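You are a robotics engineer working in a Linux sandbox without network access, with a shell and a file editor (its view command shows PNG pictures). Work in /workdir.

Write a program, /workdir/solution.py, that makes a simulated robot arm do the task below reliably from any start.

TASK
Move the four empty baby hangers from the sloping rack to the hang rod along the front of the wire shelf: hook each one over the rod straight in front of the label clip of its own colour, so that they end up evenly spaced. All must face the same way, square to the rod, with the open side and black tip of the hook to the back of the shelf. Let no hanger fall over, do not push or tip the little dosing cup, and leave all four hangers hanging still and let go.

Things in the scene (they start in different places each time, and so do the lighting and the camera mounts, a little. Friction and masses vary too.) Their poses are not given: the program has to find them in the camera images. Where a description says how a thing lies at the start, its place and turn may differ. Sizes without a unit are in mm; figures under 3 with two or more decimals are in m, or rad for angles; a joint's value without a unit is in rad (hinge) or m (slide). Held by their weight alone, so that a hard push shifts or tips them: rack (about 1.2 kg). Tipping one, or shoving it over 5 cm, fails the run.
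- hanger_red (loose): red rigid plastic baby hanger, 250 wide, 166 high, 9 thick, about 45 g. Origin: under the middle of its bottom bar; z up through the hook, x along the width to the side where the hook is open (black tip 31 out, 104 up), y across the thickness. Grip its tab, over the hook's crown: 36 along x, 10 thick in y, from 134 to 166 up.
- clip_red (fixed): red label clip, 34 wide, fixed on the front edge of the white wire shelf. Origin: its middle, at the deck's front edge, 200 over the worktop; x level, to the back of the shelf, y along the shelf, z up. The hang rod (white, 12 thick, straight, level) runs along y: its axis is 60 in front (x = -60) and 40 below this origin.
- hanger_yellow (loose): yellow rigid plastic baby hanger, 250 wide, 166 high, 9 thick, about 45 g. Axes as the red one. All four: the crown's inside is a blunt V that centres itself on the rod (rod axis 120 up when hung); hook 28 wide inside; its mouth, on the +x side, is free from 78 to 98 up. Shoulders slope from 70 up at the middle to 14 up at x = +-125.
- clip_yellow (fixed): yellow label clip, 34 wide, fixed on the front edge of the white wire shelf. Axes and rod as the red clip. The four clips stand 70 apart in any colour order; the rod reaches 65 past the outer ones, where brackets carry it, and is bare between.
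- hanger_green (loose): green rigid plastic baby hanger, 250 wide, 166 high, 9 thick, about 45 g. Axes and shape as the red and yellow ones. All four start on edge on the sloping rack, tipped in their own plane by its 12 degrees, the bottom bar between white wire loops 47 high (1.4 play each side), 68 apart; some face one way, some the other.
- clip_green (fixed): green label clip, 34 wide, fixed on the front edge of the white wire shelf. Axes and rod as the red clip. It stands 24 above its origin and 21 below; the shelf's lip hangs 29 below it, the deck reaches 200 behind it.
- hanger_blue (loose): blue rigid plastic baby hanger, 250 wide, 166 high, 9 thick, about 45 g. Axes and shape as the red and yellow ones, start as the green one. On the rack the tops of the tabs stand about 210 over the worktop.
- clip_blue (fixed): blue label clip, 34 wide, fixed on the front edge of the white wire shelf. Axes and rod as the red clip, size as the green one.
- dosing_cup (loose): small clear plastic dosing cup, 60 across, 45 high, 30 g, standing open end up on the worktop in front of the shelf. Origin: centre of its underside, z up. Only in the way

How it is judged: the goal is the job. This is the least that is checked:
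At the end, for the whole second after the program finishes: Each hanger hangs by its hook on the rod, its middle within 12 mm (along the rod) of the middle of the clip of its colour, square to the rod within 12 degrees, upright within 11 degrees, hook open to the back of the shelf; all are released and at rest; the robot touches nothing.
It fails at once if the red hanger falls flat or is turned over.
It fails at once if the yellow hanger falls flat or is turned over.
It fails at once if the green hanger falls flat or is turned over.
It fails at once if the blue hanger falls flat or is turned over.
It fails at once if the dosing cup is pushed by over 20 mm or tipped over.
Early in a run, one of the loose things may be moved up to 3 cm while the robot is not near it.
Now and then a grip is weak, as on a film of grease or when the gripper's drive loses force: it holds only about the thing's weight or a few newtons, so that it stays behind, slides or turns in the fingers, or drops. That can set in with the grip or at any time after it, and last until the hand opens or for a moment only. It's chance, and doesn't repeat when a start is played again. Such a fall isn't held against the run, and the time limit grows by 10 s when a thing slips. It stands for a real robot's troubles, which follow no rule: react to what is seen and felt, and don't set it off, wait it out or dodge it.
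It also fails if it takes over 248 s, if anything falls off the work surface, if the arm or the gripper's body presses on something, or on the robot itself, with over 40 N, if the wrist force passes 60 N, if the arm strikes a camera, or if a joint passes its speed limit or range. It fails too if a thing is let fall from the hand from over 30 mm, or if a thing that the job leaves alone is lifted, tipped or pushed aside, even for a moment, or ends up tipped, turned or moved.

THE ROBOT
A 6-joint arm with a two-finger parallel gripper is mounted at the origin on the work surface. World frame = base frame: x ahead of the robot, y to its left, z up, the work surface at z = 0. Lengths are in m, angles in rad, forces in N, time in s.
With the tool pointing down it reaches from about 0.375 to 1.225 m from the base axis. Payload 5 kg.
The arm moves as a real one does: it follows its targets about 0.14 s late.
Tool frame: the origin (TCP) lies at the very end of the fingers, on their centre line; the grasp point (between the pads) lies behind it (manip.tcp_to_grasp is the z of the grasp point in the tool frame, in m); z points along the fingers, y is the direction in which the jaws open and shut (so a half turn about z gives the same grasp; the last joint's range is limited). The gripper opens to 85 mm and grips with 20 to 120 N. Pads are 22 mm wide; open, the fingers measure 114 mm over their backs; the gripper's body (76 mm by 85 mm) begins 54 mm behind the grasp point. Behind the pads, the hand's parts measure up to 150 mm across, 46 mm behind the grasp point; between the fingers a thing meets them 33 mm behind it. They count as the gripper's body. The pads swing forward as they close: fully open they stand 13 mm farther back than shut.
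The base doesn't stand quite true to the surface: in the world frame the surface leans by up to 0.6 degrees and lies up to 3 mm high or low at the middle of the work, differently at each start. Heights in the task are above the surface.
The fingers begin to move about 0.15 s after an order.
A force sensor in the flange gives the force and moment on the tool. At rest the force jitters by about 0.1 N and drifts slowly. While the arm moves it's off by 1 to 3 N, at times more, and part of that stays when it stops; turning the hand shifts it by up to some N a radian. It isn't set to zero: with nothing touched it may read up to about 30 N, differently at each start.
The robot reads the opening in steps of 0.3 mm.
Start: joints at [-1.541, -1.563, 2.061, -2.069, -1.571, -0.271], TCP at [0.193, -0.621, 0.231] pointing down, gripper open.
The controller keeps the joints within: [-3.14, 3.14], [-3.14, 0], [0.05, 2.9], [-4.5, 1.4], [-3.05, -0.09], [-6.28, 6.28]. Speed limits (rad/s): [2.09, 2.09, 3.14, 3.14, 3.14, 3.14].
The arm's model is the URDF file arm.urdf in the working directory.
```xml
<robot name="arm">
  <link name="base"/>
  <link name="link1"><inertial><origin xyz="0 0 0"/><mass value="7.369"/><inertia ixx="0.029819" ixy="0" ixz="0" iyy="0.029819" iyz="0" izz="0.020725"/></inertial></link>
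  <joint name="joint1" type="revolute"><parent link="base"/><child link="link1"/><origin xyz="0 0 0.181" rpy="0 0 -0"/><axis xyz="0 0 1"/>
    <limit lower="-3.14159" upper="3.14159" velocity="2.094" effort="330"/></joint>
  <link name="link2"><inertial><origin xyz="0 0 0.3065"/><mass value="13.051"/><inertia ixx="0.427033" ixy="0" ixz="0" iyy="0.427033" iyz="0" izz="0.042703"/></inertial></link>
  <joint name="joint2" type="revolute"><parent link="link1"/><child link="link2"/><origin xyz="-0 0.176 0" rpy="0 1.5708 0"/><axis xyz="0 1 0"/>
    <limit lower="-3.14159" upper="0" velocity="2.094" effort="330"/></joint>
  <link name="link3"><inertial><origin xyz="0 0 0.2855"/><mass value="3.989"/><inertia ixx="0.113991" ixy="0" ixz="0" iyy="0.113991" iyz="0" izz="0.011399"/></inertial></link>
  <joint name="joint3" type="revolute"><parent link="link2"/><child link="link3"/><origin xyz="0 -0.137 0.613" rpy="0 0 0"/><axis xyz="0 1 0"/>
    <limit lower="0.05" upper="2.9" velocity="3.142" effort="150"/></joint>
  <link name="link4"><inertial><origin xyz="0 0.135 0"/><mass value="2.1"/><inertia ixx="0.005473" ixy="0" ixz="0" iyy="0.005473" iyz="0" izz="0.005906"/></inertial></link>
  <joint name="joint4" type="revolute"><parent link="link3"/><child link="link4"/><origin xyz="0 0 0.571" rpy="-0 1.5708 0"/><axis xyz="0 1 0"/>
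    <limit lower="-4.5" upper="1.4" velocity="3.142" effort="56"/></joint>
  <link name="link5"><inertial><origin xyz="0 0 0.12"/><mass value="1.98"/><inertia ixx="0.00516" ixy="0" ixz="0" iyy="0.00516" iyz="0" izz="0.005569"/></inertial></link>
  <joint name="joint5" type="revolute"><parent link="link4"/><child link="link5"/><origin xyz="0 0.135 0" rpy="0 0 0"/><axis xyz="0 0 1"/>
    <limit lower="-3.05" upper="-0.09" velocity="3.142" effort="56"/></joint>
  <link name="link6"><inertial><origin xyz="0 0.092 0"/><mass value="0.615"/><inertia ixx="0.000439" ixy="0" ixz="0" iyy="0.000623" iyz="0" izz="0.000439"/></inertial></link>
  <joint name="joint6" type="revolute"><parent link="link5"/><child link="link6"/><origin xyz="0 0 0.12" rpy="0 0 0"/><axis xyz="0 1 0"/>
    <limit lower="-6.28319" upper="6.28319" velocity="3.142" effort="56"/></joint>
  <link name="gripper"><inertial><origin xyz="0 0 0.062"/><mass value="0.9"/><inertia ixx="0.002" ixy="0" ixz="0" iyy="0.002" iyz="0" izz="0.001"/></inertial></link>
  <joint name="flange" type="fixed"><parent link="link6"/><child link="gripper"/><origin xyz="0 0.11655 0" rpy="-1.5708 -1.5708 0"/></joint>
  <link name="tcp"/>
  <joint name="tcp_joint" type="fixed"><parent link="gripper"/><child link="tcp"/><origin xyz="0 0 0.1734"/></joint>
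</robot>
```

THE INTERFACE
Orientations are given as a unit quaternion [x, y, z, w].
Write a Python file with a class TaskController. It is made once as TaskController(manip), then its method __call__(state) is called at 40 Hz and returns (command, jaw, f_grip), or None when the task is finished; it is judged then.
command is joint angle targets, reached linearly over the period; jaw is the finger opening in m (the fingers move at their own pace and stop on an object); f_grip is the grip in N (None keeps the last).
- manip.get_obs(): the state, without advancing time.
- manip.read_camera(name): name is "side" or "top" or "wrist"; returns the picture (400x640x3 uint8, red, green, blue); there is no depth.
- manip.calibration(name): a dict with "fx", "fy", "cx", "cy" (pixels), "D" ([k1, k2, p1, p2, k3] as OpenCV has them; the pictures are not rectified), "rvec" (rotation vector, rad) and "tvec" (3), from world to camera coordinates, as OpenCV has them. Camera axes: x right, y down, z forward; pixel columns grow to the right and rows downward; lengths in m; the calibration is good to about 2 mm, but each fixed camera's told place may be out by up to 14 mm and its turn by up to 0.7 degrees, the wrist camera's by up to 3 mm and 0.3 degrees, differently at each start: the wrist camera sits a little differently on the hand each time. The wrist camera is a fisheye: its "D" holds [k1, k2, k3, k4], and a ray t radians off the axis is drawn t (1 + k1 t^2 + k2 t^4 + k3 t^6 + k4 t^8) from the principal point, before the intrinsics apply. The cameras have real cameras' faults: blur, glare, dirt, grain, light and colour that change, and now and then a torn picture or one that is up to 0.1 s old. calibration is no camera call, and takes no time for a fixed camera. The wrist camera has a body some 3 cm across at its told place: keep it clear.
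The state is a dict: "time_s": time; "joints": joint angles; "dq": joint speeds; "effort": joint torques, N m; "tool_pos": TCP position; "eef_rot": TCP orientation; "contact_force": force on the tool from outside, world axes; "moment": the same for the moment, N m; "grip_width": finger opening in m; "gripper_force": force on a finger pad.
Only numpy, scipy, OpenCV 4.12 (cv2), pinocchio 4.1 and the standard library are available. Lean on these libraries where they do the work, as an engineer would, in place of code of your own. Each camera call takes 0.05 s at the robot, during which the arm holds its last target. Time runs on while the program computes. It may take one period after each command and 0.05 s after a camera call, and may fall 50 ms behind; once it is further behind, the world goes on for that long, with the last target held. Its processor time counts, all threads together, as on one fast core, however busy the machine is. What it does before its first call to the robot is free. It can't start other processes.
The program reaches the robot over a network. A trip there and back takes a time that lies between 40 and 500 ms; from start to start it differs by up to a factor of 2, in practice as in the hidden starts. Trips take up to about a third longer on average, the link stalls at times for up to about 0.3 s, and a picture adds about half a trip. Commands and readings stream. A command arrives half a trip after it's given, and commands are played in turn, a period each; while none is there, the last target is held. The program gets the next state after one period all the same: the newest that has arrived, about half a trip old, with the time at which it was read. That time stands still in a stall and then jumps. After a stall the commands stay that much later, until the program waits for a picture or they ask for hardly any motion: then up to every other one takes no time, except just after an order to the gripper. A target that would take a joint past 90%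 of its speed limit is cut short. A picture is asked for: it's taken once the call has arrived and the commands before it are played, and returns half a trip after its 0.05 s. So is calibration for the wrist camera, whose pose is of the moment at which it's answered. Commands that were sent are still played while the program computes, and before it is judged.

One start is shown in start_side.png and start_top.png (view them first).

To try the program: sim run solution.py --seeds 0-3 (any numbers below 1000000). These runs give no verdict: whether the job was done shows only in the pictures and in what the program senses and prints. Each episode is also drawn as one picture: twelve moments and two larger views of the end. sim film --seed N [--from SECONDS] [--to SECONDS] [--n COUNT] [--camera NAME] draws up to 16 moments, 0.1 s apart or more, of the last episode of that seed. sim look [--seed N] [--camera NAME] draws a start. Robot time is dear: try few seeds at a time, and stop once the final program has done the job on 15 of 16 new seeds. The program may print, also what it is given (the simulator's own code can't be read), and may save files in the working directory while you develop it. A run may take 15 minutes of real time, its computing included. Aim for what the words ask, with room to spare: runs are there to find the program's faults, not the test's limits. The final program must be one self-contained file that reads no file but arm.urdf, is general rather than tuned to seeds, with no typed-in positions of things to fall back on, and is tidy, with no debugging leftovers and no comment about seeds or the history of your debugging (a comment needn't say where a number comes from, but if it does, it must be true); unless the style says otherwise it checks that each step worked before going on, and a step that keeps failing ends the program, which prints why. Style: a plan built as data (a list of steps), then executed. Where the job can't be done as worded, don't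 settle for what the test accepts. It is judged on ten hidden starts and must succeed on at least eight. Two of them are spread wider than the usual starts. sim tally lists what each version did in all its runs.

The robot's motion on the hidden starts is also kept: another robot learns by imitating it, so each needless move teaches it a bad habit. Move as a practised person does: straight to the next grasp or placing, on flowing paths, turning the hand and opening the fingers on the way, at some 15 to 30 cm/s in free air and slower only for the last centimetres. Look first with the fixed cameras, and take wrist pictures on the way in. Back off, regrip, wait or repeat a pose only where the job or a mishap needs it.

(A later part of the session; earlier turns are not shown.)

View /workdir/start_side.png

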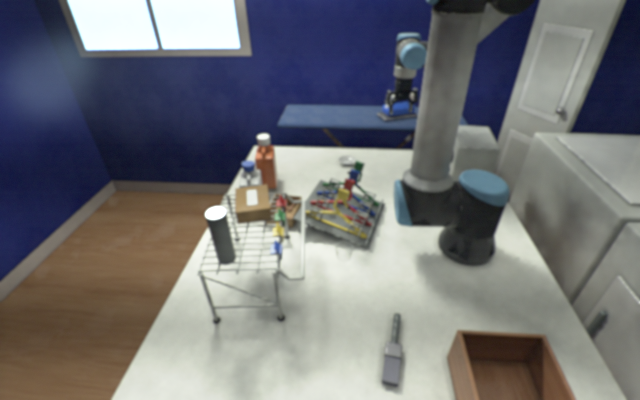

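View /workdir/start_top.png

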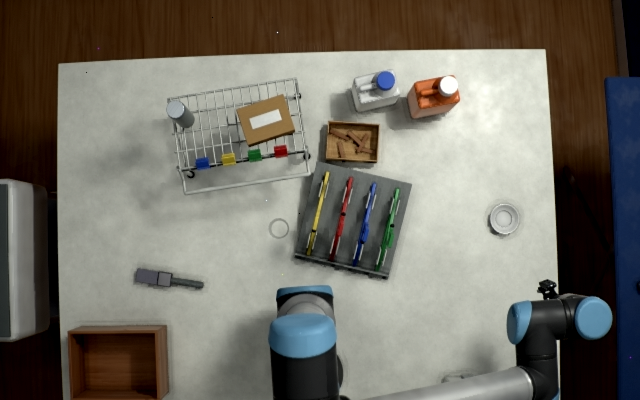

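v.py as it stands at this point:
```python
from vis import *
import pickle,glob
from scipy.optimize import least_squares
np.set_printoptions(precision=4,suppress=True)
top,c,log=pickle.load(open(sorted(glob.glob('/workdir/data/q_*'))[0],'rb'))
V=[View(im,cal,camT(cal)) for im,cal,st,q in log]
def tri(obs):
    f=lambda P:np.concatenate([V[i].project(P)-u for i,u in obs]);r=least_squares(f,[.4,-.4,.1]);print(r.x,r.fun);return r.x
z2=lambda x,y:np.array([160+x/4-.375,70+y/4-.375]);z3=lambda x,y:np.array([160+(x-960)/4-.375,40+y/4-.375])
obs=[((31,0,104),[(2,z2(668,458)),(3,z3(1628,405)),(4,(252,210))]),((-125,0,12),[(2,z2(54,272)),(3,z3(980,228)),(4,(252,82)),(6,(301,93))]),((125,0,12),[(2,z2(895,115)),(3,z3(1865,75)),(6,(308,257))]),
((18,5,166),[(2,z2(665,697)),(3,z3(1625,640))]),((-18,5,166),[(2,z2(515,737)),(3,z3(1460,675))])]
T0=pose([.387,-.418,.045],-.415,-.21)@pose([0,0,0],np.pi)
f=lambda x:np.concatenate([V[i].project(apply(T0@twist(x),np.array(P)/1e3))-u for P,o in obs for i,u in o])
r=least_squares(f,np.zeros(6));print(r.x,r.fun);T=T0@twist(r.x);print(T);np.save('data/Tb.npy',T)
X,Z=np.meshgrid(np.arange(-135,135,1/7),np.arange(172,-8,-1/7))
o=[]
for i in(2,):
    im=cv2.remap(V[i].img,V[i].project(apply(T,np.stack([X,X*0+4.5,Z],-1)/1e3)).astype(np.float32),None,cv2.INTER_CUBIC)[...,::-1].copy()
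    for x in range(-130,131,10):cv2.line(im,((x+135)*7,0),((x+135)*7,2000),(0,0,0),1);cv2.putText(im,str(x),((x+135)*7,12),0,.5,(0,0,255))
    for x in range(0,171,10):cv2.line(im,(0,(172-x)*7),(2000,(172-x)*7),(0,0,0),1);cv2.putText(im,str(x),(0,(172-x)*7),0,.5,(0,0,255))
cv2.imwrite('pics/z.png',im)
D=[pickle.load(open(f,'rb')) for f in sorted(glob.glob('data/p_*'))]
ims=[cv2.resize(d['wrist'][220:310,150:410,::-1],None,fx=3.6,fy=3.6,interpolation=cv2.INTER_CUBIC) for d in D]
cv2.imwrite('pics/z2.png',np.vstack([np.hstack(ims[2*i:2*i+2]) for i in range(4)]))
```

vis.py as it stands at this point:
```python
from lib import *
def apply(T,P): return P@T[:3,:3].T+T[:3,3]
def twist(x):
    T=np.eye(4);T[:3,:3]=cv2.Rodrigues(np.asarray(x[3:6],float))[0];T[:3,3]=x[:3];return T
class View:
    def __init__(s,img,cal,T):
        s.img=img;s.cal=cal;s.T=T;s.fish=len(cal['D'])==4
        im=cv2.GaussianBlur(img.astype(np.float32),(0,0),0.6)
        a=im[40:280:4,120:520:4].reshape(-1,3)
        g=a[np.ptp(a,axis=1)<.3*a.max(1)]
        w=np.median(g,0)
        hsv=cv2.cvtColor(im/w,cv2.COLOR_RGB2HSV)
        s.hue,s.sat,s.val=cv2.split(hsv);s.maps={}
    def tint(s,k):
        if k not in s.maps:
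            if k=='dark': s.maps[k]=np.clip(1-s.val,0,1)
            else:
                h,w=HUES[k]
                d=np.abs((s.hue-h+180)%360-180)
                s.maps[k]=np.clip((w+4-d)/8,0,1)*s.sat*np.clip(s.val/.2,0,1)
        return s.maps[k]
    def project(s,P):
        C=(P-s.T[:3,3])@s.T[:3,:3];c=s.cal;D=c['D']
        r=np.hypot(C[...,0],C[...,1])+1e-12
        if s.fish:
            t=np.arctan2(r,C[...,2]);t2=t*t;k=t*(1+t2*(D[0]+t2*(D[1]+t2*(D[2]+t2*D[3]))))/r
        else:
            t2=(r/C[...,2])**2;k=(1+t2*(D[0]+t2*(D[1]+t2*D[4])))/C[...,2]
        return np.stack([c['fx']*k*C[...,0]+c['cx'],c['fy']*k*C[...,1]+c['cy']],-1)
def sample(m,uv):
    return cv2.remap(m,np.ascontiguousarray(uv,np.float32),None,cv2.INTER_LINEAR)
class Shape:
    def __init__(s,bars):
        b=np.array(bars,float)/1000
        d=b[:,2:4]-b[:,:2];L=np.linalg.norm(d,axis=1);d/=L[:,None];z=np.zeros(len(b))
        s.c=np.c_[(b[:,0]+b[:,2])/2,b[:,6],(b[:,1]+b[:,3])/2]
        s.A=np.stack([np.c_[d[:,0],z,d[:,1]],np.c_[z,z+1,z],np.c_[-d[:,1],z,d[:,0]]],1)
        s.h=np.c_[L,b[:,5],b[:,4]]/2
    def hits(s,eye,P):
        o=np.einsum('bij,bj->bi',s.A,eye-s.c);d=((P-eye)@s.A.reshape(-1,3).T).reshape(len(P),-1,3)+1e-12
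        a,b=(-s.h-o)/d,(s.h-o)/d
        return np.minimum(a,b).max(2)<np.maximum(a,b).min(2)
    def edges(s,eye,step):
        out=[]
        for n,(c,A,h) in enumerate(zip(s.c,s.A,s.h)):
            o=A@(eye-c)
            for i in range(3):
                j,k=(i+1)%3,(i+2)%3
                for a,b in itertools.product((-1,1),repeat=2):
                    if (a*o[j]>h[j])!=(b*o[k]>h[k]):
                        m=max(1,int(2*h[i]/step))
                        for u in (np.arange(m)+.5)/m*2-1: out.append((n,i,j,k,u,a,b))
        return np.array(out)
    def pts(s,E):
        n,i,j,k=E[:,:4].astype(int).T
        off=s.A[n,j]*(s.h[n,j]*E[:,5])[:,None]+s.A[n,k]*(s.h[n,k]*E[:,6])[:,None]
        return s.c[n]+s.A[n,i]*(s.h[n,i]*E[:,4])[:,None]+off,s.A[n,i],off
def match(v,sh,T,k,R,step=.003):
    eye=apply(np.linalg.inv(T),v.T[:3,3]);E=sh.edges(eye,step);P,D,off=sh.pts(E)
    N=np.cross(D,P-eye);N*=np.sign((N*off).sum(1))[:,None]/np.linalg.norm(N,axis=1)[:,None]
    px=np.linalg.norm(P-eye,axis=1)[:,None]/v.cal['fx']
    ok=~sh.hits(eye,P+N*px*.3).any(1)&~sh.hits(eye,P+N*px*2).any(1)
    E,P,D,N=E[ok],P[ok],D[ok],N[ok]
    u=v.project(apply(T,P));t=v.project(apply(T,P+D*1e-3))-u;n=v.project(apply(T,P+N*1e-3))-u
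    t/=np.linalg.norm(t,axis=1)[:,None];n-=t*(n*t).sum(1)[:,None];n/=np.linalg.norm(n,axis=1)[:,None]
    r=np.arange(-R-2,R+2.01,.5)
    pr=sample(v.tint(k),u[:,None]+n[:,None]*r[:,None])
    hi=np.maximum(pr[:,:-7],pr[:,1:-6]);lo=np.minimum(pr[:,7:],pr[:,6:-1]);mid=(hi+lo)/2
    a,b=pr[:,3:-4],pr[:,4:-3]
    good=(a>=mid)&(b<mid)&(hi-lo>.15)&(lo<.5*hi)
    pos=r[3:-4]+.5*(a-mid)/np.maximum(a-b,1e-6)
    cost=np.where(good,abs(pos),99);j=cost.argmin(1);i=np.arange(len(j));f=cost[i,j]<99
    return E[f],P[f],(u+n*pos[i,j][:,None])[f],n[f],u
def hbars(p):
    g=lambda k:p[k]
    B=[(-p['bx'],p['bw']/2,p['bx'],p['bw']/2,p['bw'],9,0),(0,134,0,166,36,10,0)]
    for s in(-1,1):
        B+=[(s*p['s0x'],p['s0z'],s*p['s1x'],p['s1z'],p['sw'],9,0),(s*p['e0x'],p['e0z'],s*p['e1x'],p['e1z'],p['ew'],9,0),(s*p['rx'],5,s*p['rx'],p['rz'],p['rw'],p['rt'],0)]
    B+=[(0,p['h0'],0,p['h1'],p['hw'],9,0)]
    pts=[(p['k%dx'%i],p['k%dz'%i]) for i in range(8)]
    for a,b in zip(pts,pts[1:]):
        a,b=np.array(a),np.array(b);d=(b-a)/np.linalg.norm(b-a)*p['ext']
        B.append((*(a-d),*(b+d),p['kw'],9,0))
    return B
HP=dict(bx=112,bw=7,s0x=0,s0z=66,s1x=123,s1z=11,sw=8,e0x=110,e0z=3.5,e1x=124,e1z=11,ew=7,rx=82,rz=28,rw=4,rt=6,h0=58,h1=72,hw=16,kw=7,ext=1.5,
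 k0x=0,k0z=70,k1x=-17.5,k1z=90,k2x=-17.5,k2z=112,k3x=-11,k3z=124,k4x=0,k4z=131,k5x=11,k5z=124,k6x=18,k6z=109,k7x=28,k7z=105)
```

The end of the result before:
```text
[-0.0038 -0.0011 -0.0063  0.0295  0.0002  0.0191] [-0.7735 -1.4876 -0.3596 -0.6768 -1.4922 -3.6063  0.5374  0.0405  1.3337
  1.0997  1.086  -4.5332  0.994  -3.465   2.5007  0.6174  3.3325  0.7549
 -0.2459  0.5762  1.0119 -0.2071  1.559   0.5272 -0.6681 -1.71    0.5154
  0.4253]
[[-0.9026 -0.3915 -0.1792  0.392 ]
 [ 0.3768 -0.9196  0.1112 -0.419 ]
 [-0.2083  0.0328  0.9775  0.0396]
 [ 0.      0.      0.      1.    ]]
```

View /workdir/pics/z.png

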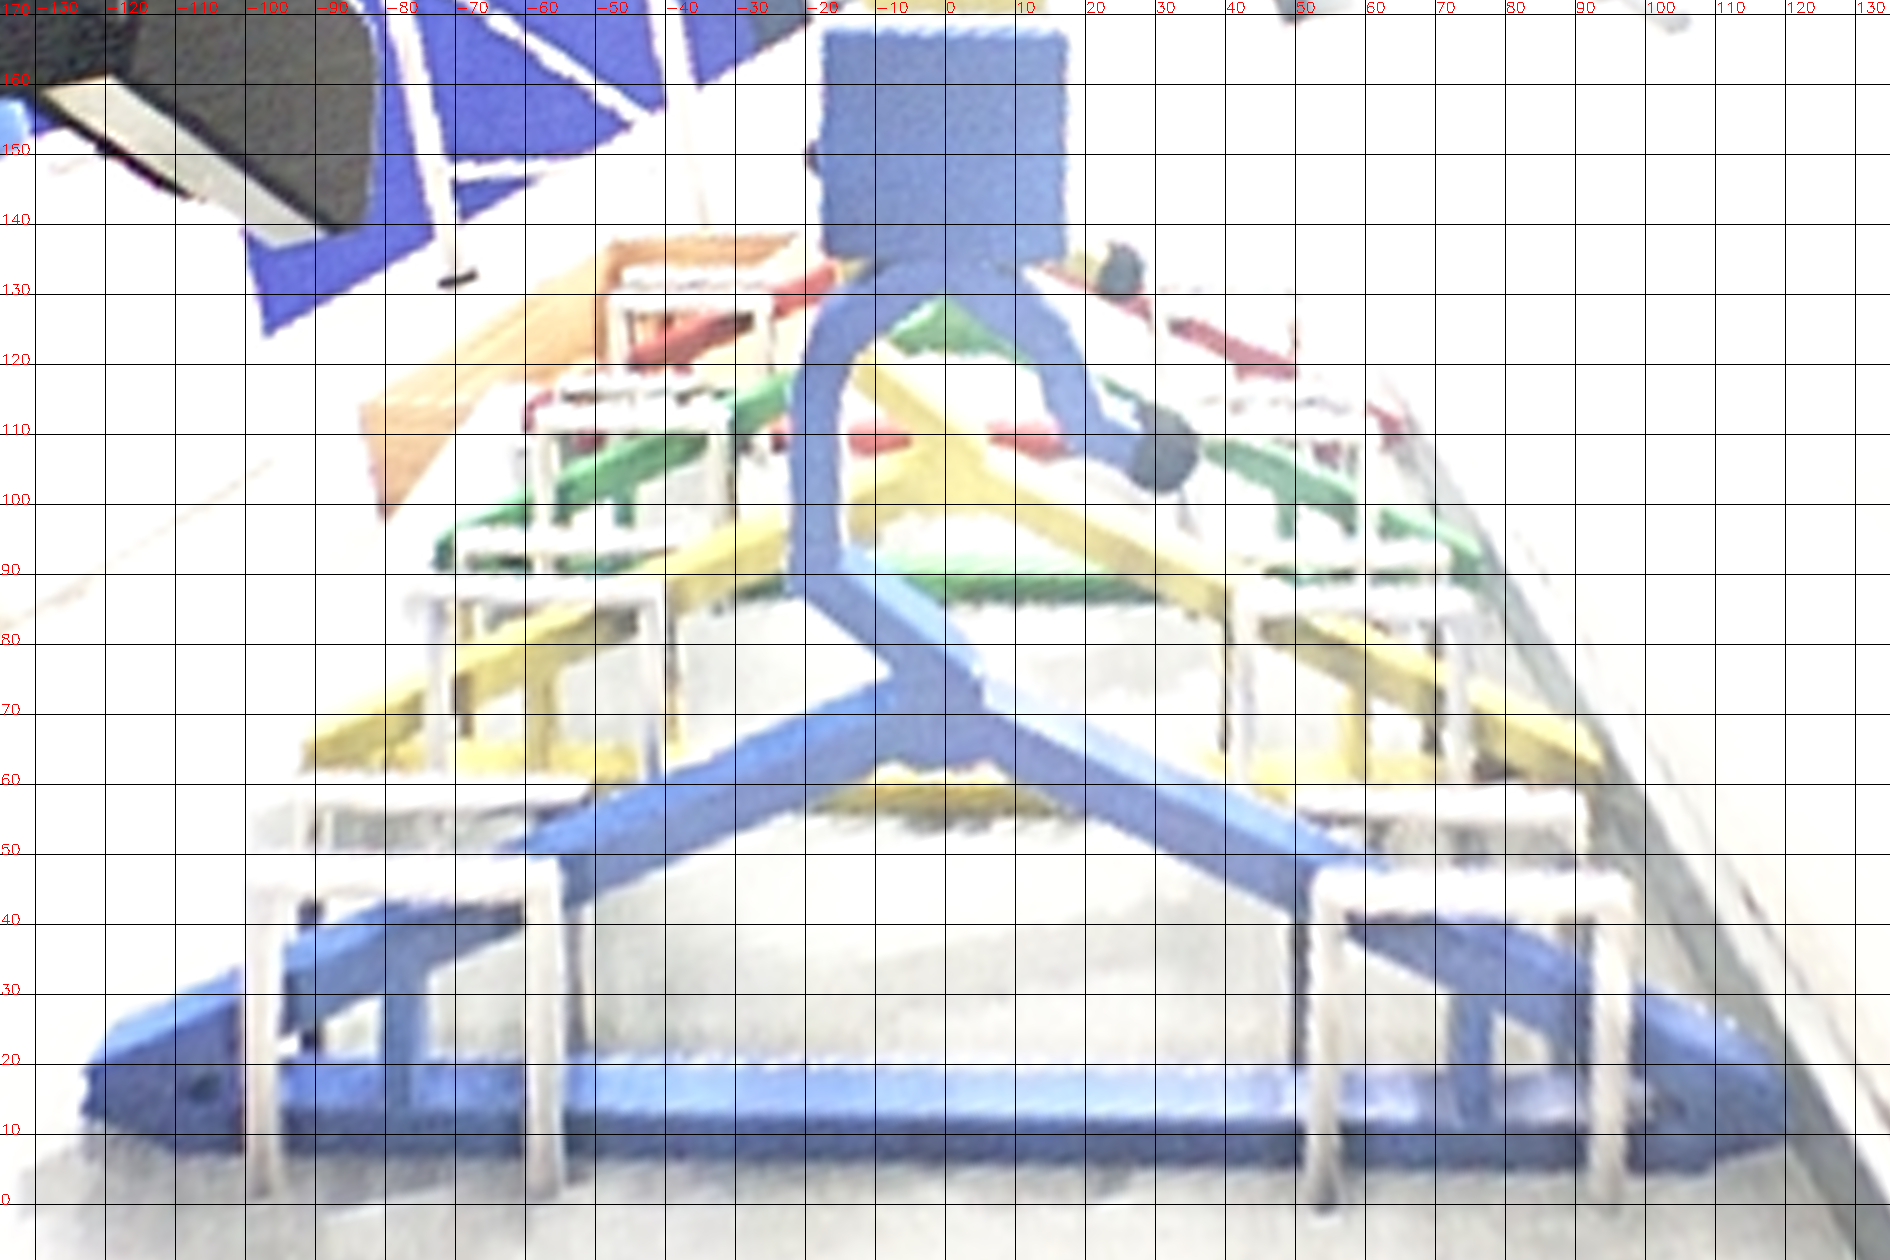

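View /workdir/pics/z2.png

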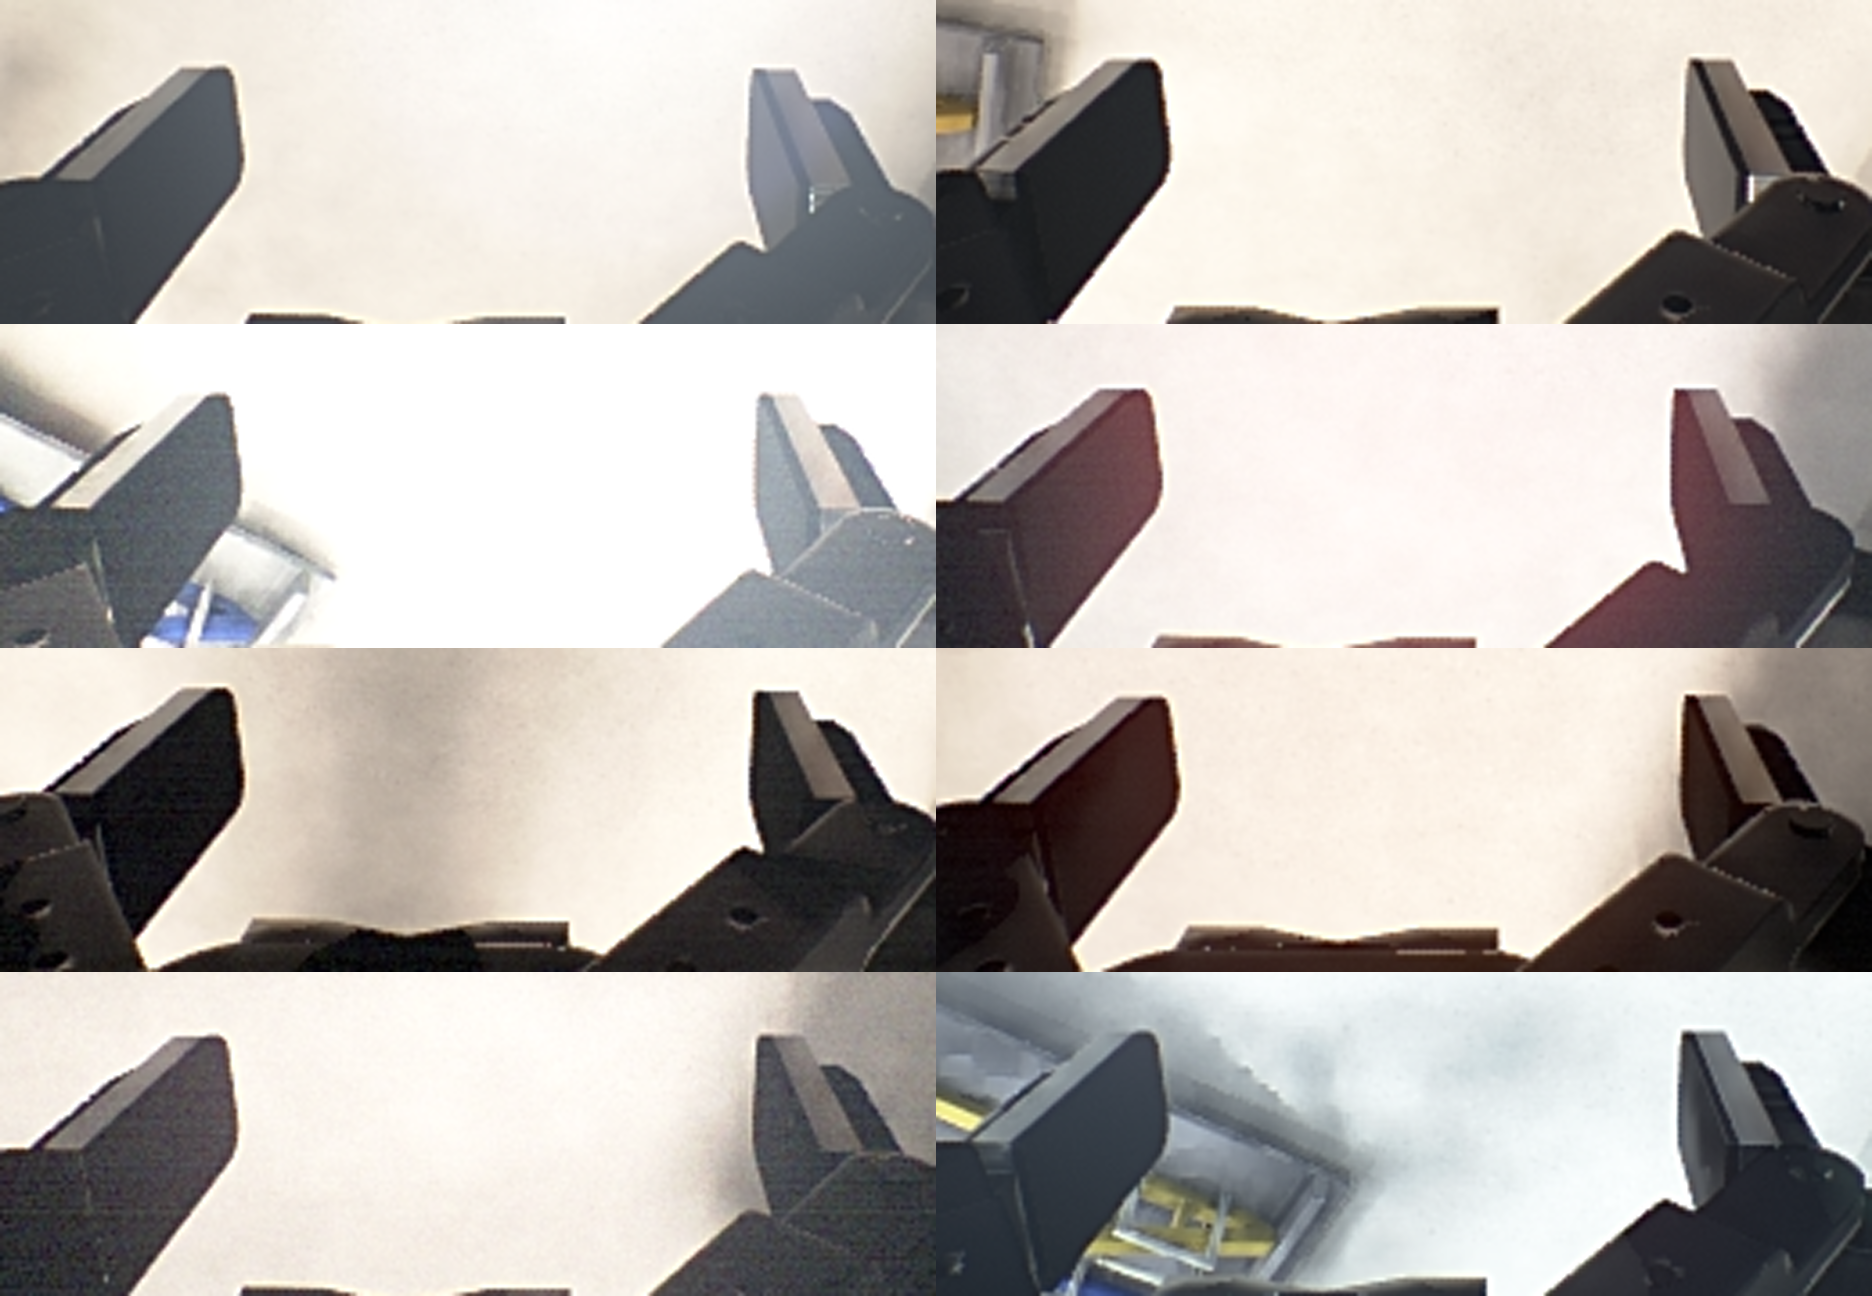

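```bash
cd /workdir; cat > ba.py <<'E'
from vis import *
import pickle,glob
from scipy.optimize import least_squares
np.set_printoptions(precision=4,suppress=True,linewidth=150)
top,c,log=pickle.load(open(sorted(glob.glob('/workdir/data/q_*'))[0],'rb'))
V=[View(im,cal,camT(cal)) for im,cal,st,q in log];T0=[v.T.copy() for v in V]
Tb=np.load('data/Tb.npy');Tb=pose(Tb[:3,3]+[0,0,.004],-.41,-.21)
fl=pose([0,0,0],np.pi)
P={'blue':Tb@fl,'yellow':Tb@pose([0,.068,0])@fl,'green':Tb@pose([0,.136,0]),'red':Tb@pose([0,.204,0])}
H,S=rough(top,c);P['S']=pose([*S[0],.2],S[1]);off=S[2]
def cbars(p):
    return [(p['fx'],-21,p['fx'],p['fz'],p['ft'],34,0),(p['fx'],p['tz'],p['tx'],p['tz'],p['tt'],34,0),(p['lx'],p['lz'],p['mx'],p['mz'],p['lt'],34,0)]
par=dict(HP);par.update(bw=6,s1z=12,k1x=-18,k1z=88,k2x=-18,k3x=-13,k5x=13,k3z=123,k5z=123,k6x=19,rx=79,hw=12,h0=60)
par.update(fx=-5,fz=5,ft=2,tz=4,tx=20,tt=2,lx=0,lz=5,mx=12,mz=23.5,lt=2)
keys=list(par);p0=np.array([par[k] for k in keys],float);pv=p0.copy();he=np.zeros(6)
def cam(he):
    for v,t in zip(V,T0):v.T=t@twist(he)
# coarse shelf
best=max(((sum(sample(V[i].tint(k),V[i].project(apply(P['S']@pose([x,y+off[k],0]),np.array([[[a,b,.012] for a in(-.004,.005,.014) for b in(-.014,0,.014)]])))).sum() for k in off for i in(10,11,14)),x,y) for x in np.arange(-.04,.04,.003) for y in np.arange(-.04,.04,.003)))
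print(best);P['S']=P['S']@pose([best[1],best[2],0]);bias=0
for it,R in enumerate([6,5,4,3,3,2,2,2,2]):
    cam(he);p=dict(zip(keys,pv));hs,cs=Shape(hbars(p)),Shape(cbars(p));M=[]
    for k in HUES:
        for i in range(1,10):M.append((i,k,np.eye(4),0,match(V[i],hs,P[k],k,R)))
        for i in range(10,16):M.append((i,'S',pose([0,off[k],0]),1,match(V[i],cs,P['S']@pose([0,off[k],0]),k,R,.0015)))
    names=list(P)
    def f(x):
        cam(x[:6]);p=dict(zip(keys,x[37:] if it>1 else pv));sh=Shape(hbars(p)),Shape(cbars(p));r=[]
        for i,k,O,s,(E,_,u,n,_) in M:
            j=names.index(k)
            if len(E):r.append(((V[i].project(apply(P[k]@twist(x[6+6*j:12+6*j])@O,sh[s].pts(E)[0]))-u)*n).sum(1)+x[36])
        return np.concatenate(r+[(x[37:]-p0)*.5,x[:6]*100])
    r=least_squares(f,np.r_[he,np.zeros(30),bias,pv],loss='cauchy',f_scale=R/5,x_scale='jac',max_nfev=8)
    he=r.x[:6];bias=r.x[36];pv=r.x[37:]
    for j,k in enumerate(names):P[k]=P[k]@twist(r.x[6+6*j:12+6*j])
    print(it,len(r.fun),np.median(abs(r.fun)),he,bias)
print({k:round(float(v),1) for k,v in zip(keys,pv)})
for k in P:print(k,P[k][:3,3],np.degrees(Rotation.from_matrix(P[k][:3,:3]).as_euler('ZYX')))
pickle.dump((P,he,dict(zip(keys,pv))),open('data/ba.pkl','wb'))
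cam(he);o=[]
for i,box in((2,(160,60)),(6,(60,80)),(11,(100,0)),(15,(180,80))):
    im=cv2.resize(V[i].img[box[1]:box[1]+200,box[0]:box[0]+300,::-1],None,fx=3,fy=3,interpolation=cv2.INTER_CUBIC)
    for m in M:
        if m[0]==i:
            for u in m[4][4]:cv2.circle(im,tuple(np.round((u-box)*3+1).astype(int)),1,(0,0,0),-1)
    o.append(im)
cv2.imwrite('pics/z.png',np.vstack([np.hstack(o[:2]),np.hstack(o[2:])]))
E
sed -i 's/^def sample(m,uv):/def sample(m,uv):\n    if uv.size==0: return np.zeros(uv.shape[:-1])/' vis.py; time python3 ba.py
```

View /workdir/pics/z.png

```text
(np.float32(41.170998), np.float64(-0.009999999999999974), np.float64(0.0020000000000000365))
0 10263 0.6815628414140887 [-0.002  -0.0024  0.0025  0.0036  0.0028  0.0115] -0.5140109645608956
1 10738 0.6459245779434062 [-0.0012 -0.0027  0.0017  0.0018  0.0015  0.0152] -0.5051621998953704
2 10544 0.49079587357973276 [-0.0006 -0.001   0.0008  0.0043  0.0018  0.014 ] -0.5295143553496496
3 10276 0.4582428327959033 [-0.0006 -0.001   0.0008  0.0043  0.0018  0.014 ] -0.5069313032519633
4 10126 0.4537676442414424 [-0.0006 -0.001   0.0008  0.0043  0.0018  0.014 ] -0.5069313032519633
5 9769 0.433706520308238 [-0.0006 -0.001   0.0008  0.0043  0.0018  0.014 ] -0.5069313032519633
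6 9769 0.433706520308238 [-0.0006 -0.001   0.0008  0.0043  0.0018  0.014 ] -0.5069313032519633
7 9769 0.433706520308238 [-0.0006 -0.001   0.0008  0.0043  0.0018  0.014 ] -0.5069313032519633
8 9769 0.433706520308238 [-0.0006 -0.001   0.0008  0.0043  0.0018  0.014 ] -0.5069313032519633
{'bx': 113.4, 'bw': 8.9, 's0x': 0.4, 's0z': 67.1, 's1x': 122.8, 's1z': 10.0, 'sw': 8.0, 'e0x': 110.1, 'e0z': 4.1, 'e1x': 123.6, 'e1z': 11.8, 'ew': 7.1, 'rx': 78.0, 'rz': 28.0, 'rw': 5.4, 'rt': 6.3, 'h0': 59.4, 'h1': 97.7, 'hw': 9.6, 'kw': 5.9, 'ext': 2.2, 'k0x': 1.1, 'k0z': 71.4, 'k1x': -18.5, 'k1z': 86.9, 'k2x': -18.1, 'k2z': 113.4, 'k3x': -14.4, 'k3z': 122.7, 'k4x': 0.1, 'k4z': 132.5, 'k5x': 13.3, 'k5z': 123.0, 'k6x': 20.0, 'k6z': 108.9, 'k7x': 26.8, 'k7z': 106.0, 'fx': -6.7, 'fz': 3.1, 'ft': 2.2, 'tz': 2.5, 'tx': 20.6, 'tt': 2.1, 'lx': 1.9, 'lz': 4.2, 'mx': 11.5, 'mz': 19.4, 'lt': 7.9}
blue [ 0.392  -0.4177  0.0401] [157.3425  11.8308  -0.3232]
yellow [ 0.4175 -0.356   0.0408] [157.5932  11.6347   0.1684]
green [ 0.4445 -0.2921  0.0403] [-22.6066 -11.7979   0.147 ]
red [ 0.4703 -0.2298  0.0403] [-22.5151 -11.7369  -0.204 ]
S [0.6675 0.1497 0.2044] [ 6.9228 -0.3437  0.3857]

real	0m21.864s
user	0m42.205s
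sys	0m0.318s
```

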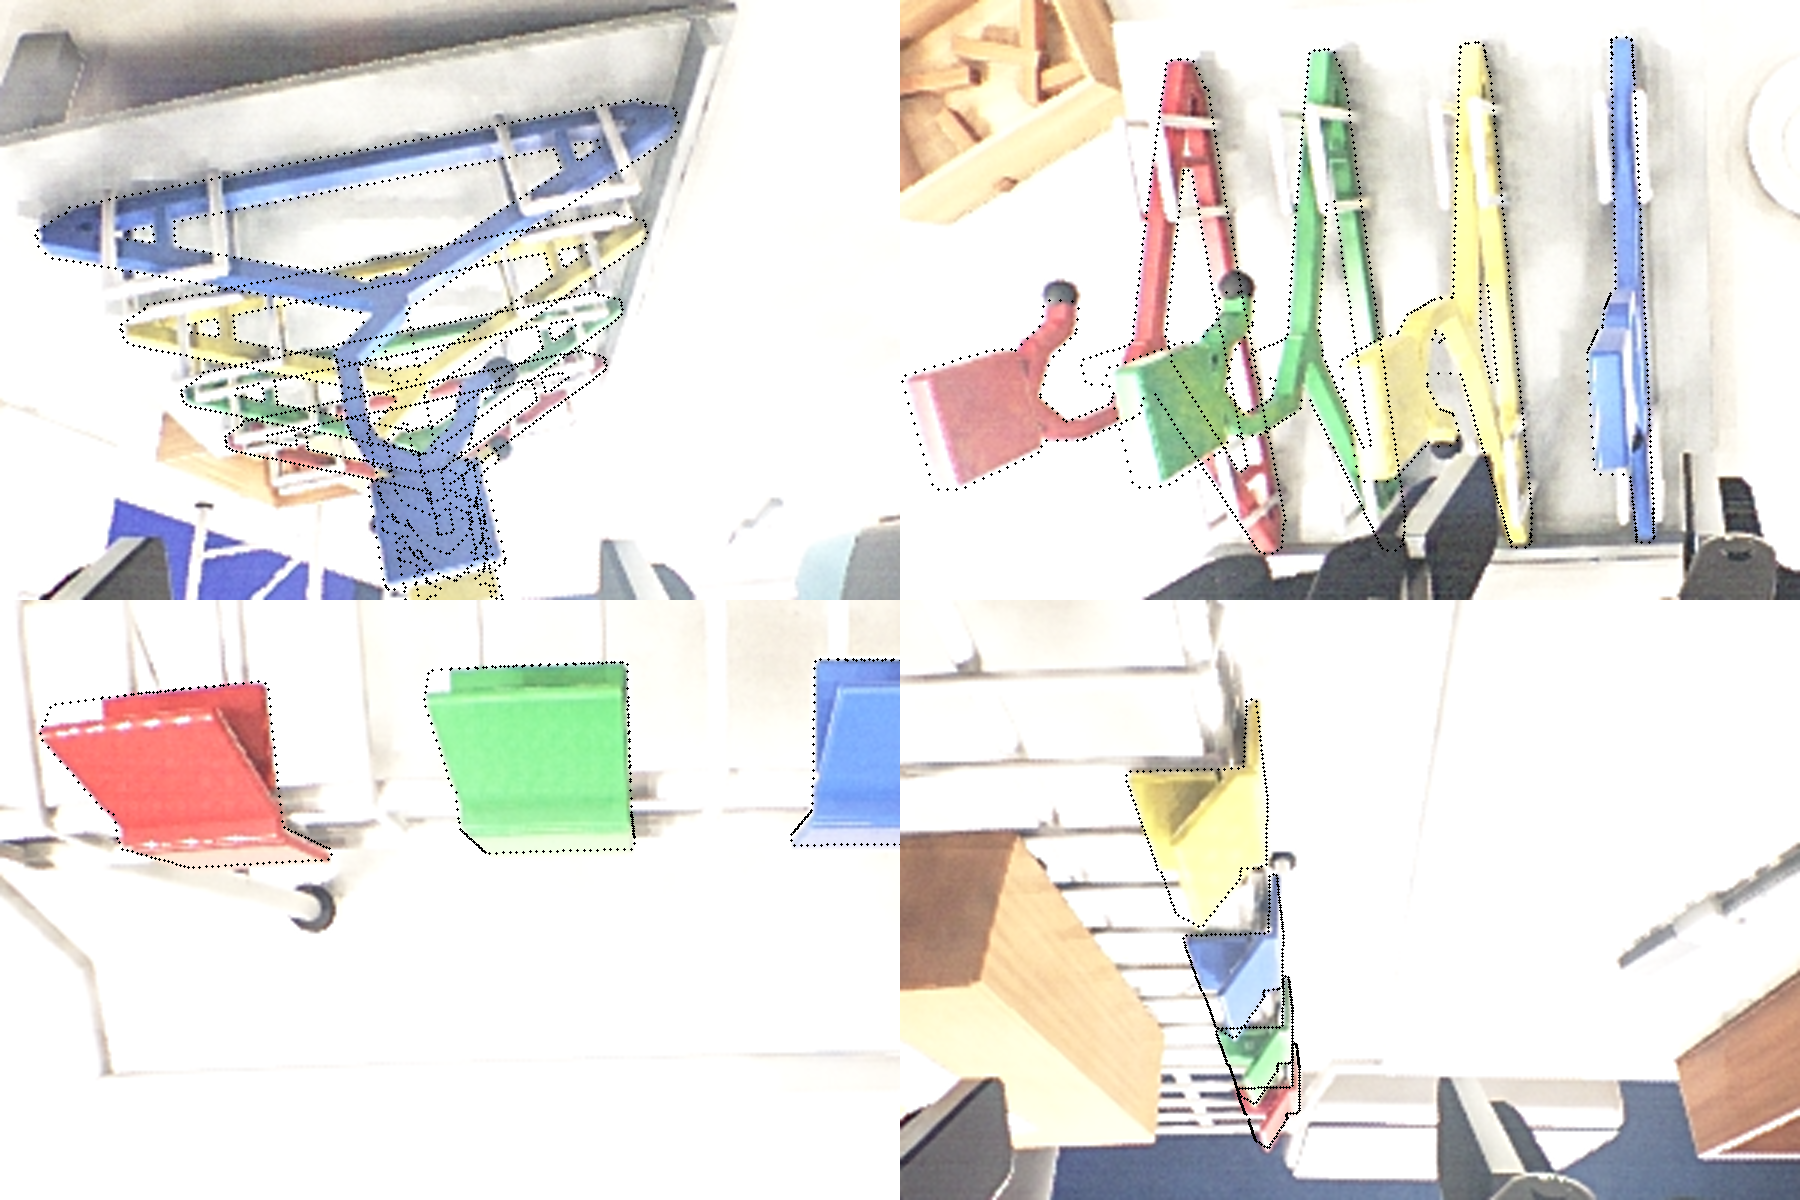

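```bash
cd /workdir; export OMP_NUM_THREADS=1 OPENBLAS_NUM_THREADS=1; python3 - <<'E'
s=open('ba.py').read()
s=s.replace("he=np.zeros(6)","he=np.zeros(6);import sys;IW=float(sys.argv[1]);c0=dict(V[0].cal);intr=np.zeros(5)")
s=s.replace("cam(x[:6]);p=dict(zip(keys,x[37:] if it>1 else pv))","cam(x[:6]);setk(x[-5:]);p=dict(zip(keys,x[37:-5] if it>1 else pv))")
s=s.replace("# coarse","def setk(a):\n    for v in V:v.cal=dict(fx=c0['fx']+a[0],fy=c0['fy']+a[1],cx=c0['cx']+a[2],cy=c0['cy']+a[3],D=c0['D']+[a[4]/100,0,0,0])\n# coarse")
s=s.replace("[(x[37:]-p0)*.5,x[:6]*100]","[(x[37:-5]-p0)*2,x[:6]*100,x[-5:]*IW]")
a=s.index("    r=least_squares(f");b=s.index("    for j,k in enumerate(names)")
s=s[:a]+"""    x=np.r_[he,np.zeros(30),bias,pv,intr];e=f(x);J=np.stack([(f(x+d*1e-5)-e)/1e-5 for d in np.eye(len(x))],1);dx=0*x
    for _ in range(8):
        w=1/(1+((e+J@dx)/(R/5))**2);w[-len(pv)-11:]=1;dx=-np.linalg.solve(J.T@(J*w[:,None]),J.T@(w*e))
    class r:pass
    r.x=x+dx;r.fun=f(r.x);he=r.x[:6];bias=r.x[36];pv=r.x[37:-5];intr=r.x[-5:]
"""+s[b:]
s=s.replace("he,bias)","he,bias,intr)").replace("[6,5,4,3,3,2,2,2,2]","[6,5,4,4,3,3,3,2,2,2,2,2]")
open('ba.py','w').write(s)
E
python3 ba.py 1 | tail -8; python3 ba.py 1000 | tail -8
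```

View /workdir/pics/z.png

```text
10 9964 0.42321858879172725 [-0.0003  0.0002 -0.001   0.      0.0006  0.0137] -0.33769176937983963 [ 0.1765  0.1023 -0.4815  1.4306  0.4565]
11 9966 0.42340081720849215 [-0.0003  0.0002 -0.001   0.0001  0.0006  0.0136] -0.33644778239964973 [ 0.1704  0.0877 -0.4861  1.4231  0.4541]
{'bx': 112.1, 'bw': 7.7, 's0x': 0.1, 's0z': 66.2, 's1x': 122.4, 's1z': 10.0, 'sw': 7.5, 'e0x': 110.0, 'e0z': 3.7, 'e1x': 123.6, 'e1z': 11.0, 'ew': 6.9, 'rx': 78.2, 'rz': 28.0, 'rw': 4.6, 'rt': 6.2, 'h0': 59.5, 'h1': 72.0, 'hw': 11.9, 'kw': 5.9, 'ext': 1.5, 'k0x': 0.1, 'k0z': 70.1, 'k1x': -18.4, 'k1z': 87.6, 'k2x': -18.1, 'k2z': 112.3, 'k3x': -13.6, 'k3z': 123.1, 'k4x': 0.0, 'k4z': 131.3, 'k5x': 13.0, 'k5z': 122.9, 'k6x': 19.4, 'k6z': 109.1, 'k7x': 27.4, 'k7z': 105.1, 'fx': -5.4, 'fz': 4.7, 'ft': 1.9, 'tz': 3.7, 'tx': 21.9, 'tt': 1.5, 'lx': -0.2, 'lz': 5.1, 'mx': 10.7, 'mz': 22.7, 'lt': 1.9}
blue [ 0.3912 -0.418   0.0418] [157.368   11.8223  -0.336 ]
yellow [ 0.4164 -0.3563  0.0428] [157.5952  11.5526   0.3108]
green [ 0.4433 -0.2925  0.0418] [-22.6969 -11.8987  -0.2922]
red [ 0.469  -0.2302  0.0426] [-22.4546 -11.477   -0.4432]
S [0.6656 0.149  0.2041] [ 6.9452 -0.5821  0.39  ]
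10 9942 0.4281450185304505 [-0.0003 -0.0002  0.      0.005   0.0022  0.0144] -0.3261403338805052 [-0.  0. -0.  0.  0.]
11 9933 0.42576909405043845 [-0.0004 -0.0002  0.      0.005   0.0022  0.0144] -0.3247315810600321 [-0.  0. -0.  0.  0.]
{'bx': 112.2, 'bw': 7.7, 's0x': 0.1, 's0z': 66.2, 's1x': 122.4, 's1z': 10.0, 'sw': 7.5, 'e0x': 109.9, 'e0z': 3.7, 'e1x': 123.6, 'e1z': 11.0, 'ew': 6.9, 'rx': 78.2, 'rz': 28.0, 'rw': 4.6, 'rt': 6.2, 'h0': 59.5, 'h1': 72.0, 'hw': 11.9, 'kw': 5.9, 'ext': 1.5, 'k0x': 0.0, 'k0z': 70.0, 'k1x': -18.4, 'k1z': 87.6, 'k2x': -18.0, 'k2z': 112.2, 'k3x': -13.6, 'k3z': 123.0, 'k4x': -0.0, 'k4z': 131.2, 'k5x': 13.0, 'k5z': 122.9, 'k6x': 19.3, 'k6z': 109.1, 'k7x': 27.4, 'k7z': 105.1, 'fx': -5.5, 'fz': 4.7, 'ft': 1.9, 'tz': 3.7, 'tx': 21.8, 'tt': 1.6, 'lx': -0.2, 'lz': 5.1, 'mx': 10.8, 'mz': 22.8, 'lt': 1.7}
blue [ 0.3914 -0.418   0.0416] [157.3052  11.8974  -0.3042]
yellow [ 0.4167 -0.3562  0.0425] [157.5854  11.5947   0.2824]
green [ 0.4436 -0.2924  0.0417] [-22.7143 -11.9397  -0.1027]
red [ 0.4692 -0.2301  0.0426] [-22.4141 -11.45    -0.36  ]
S [0.6658 0.1491 0.204 ] [ 6.9272 -0.7694  0.3721]
```

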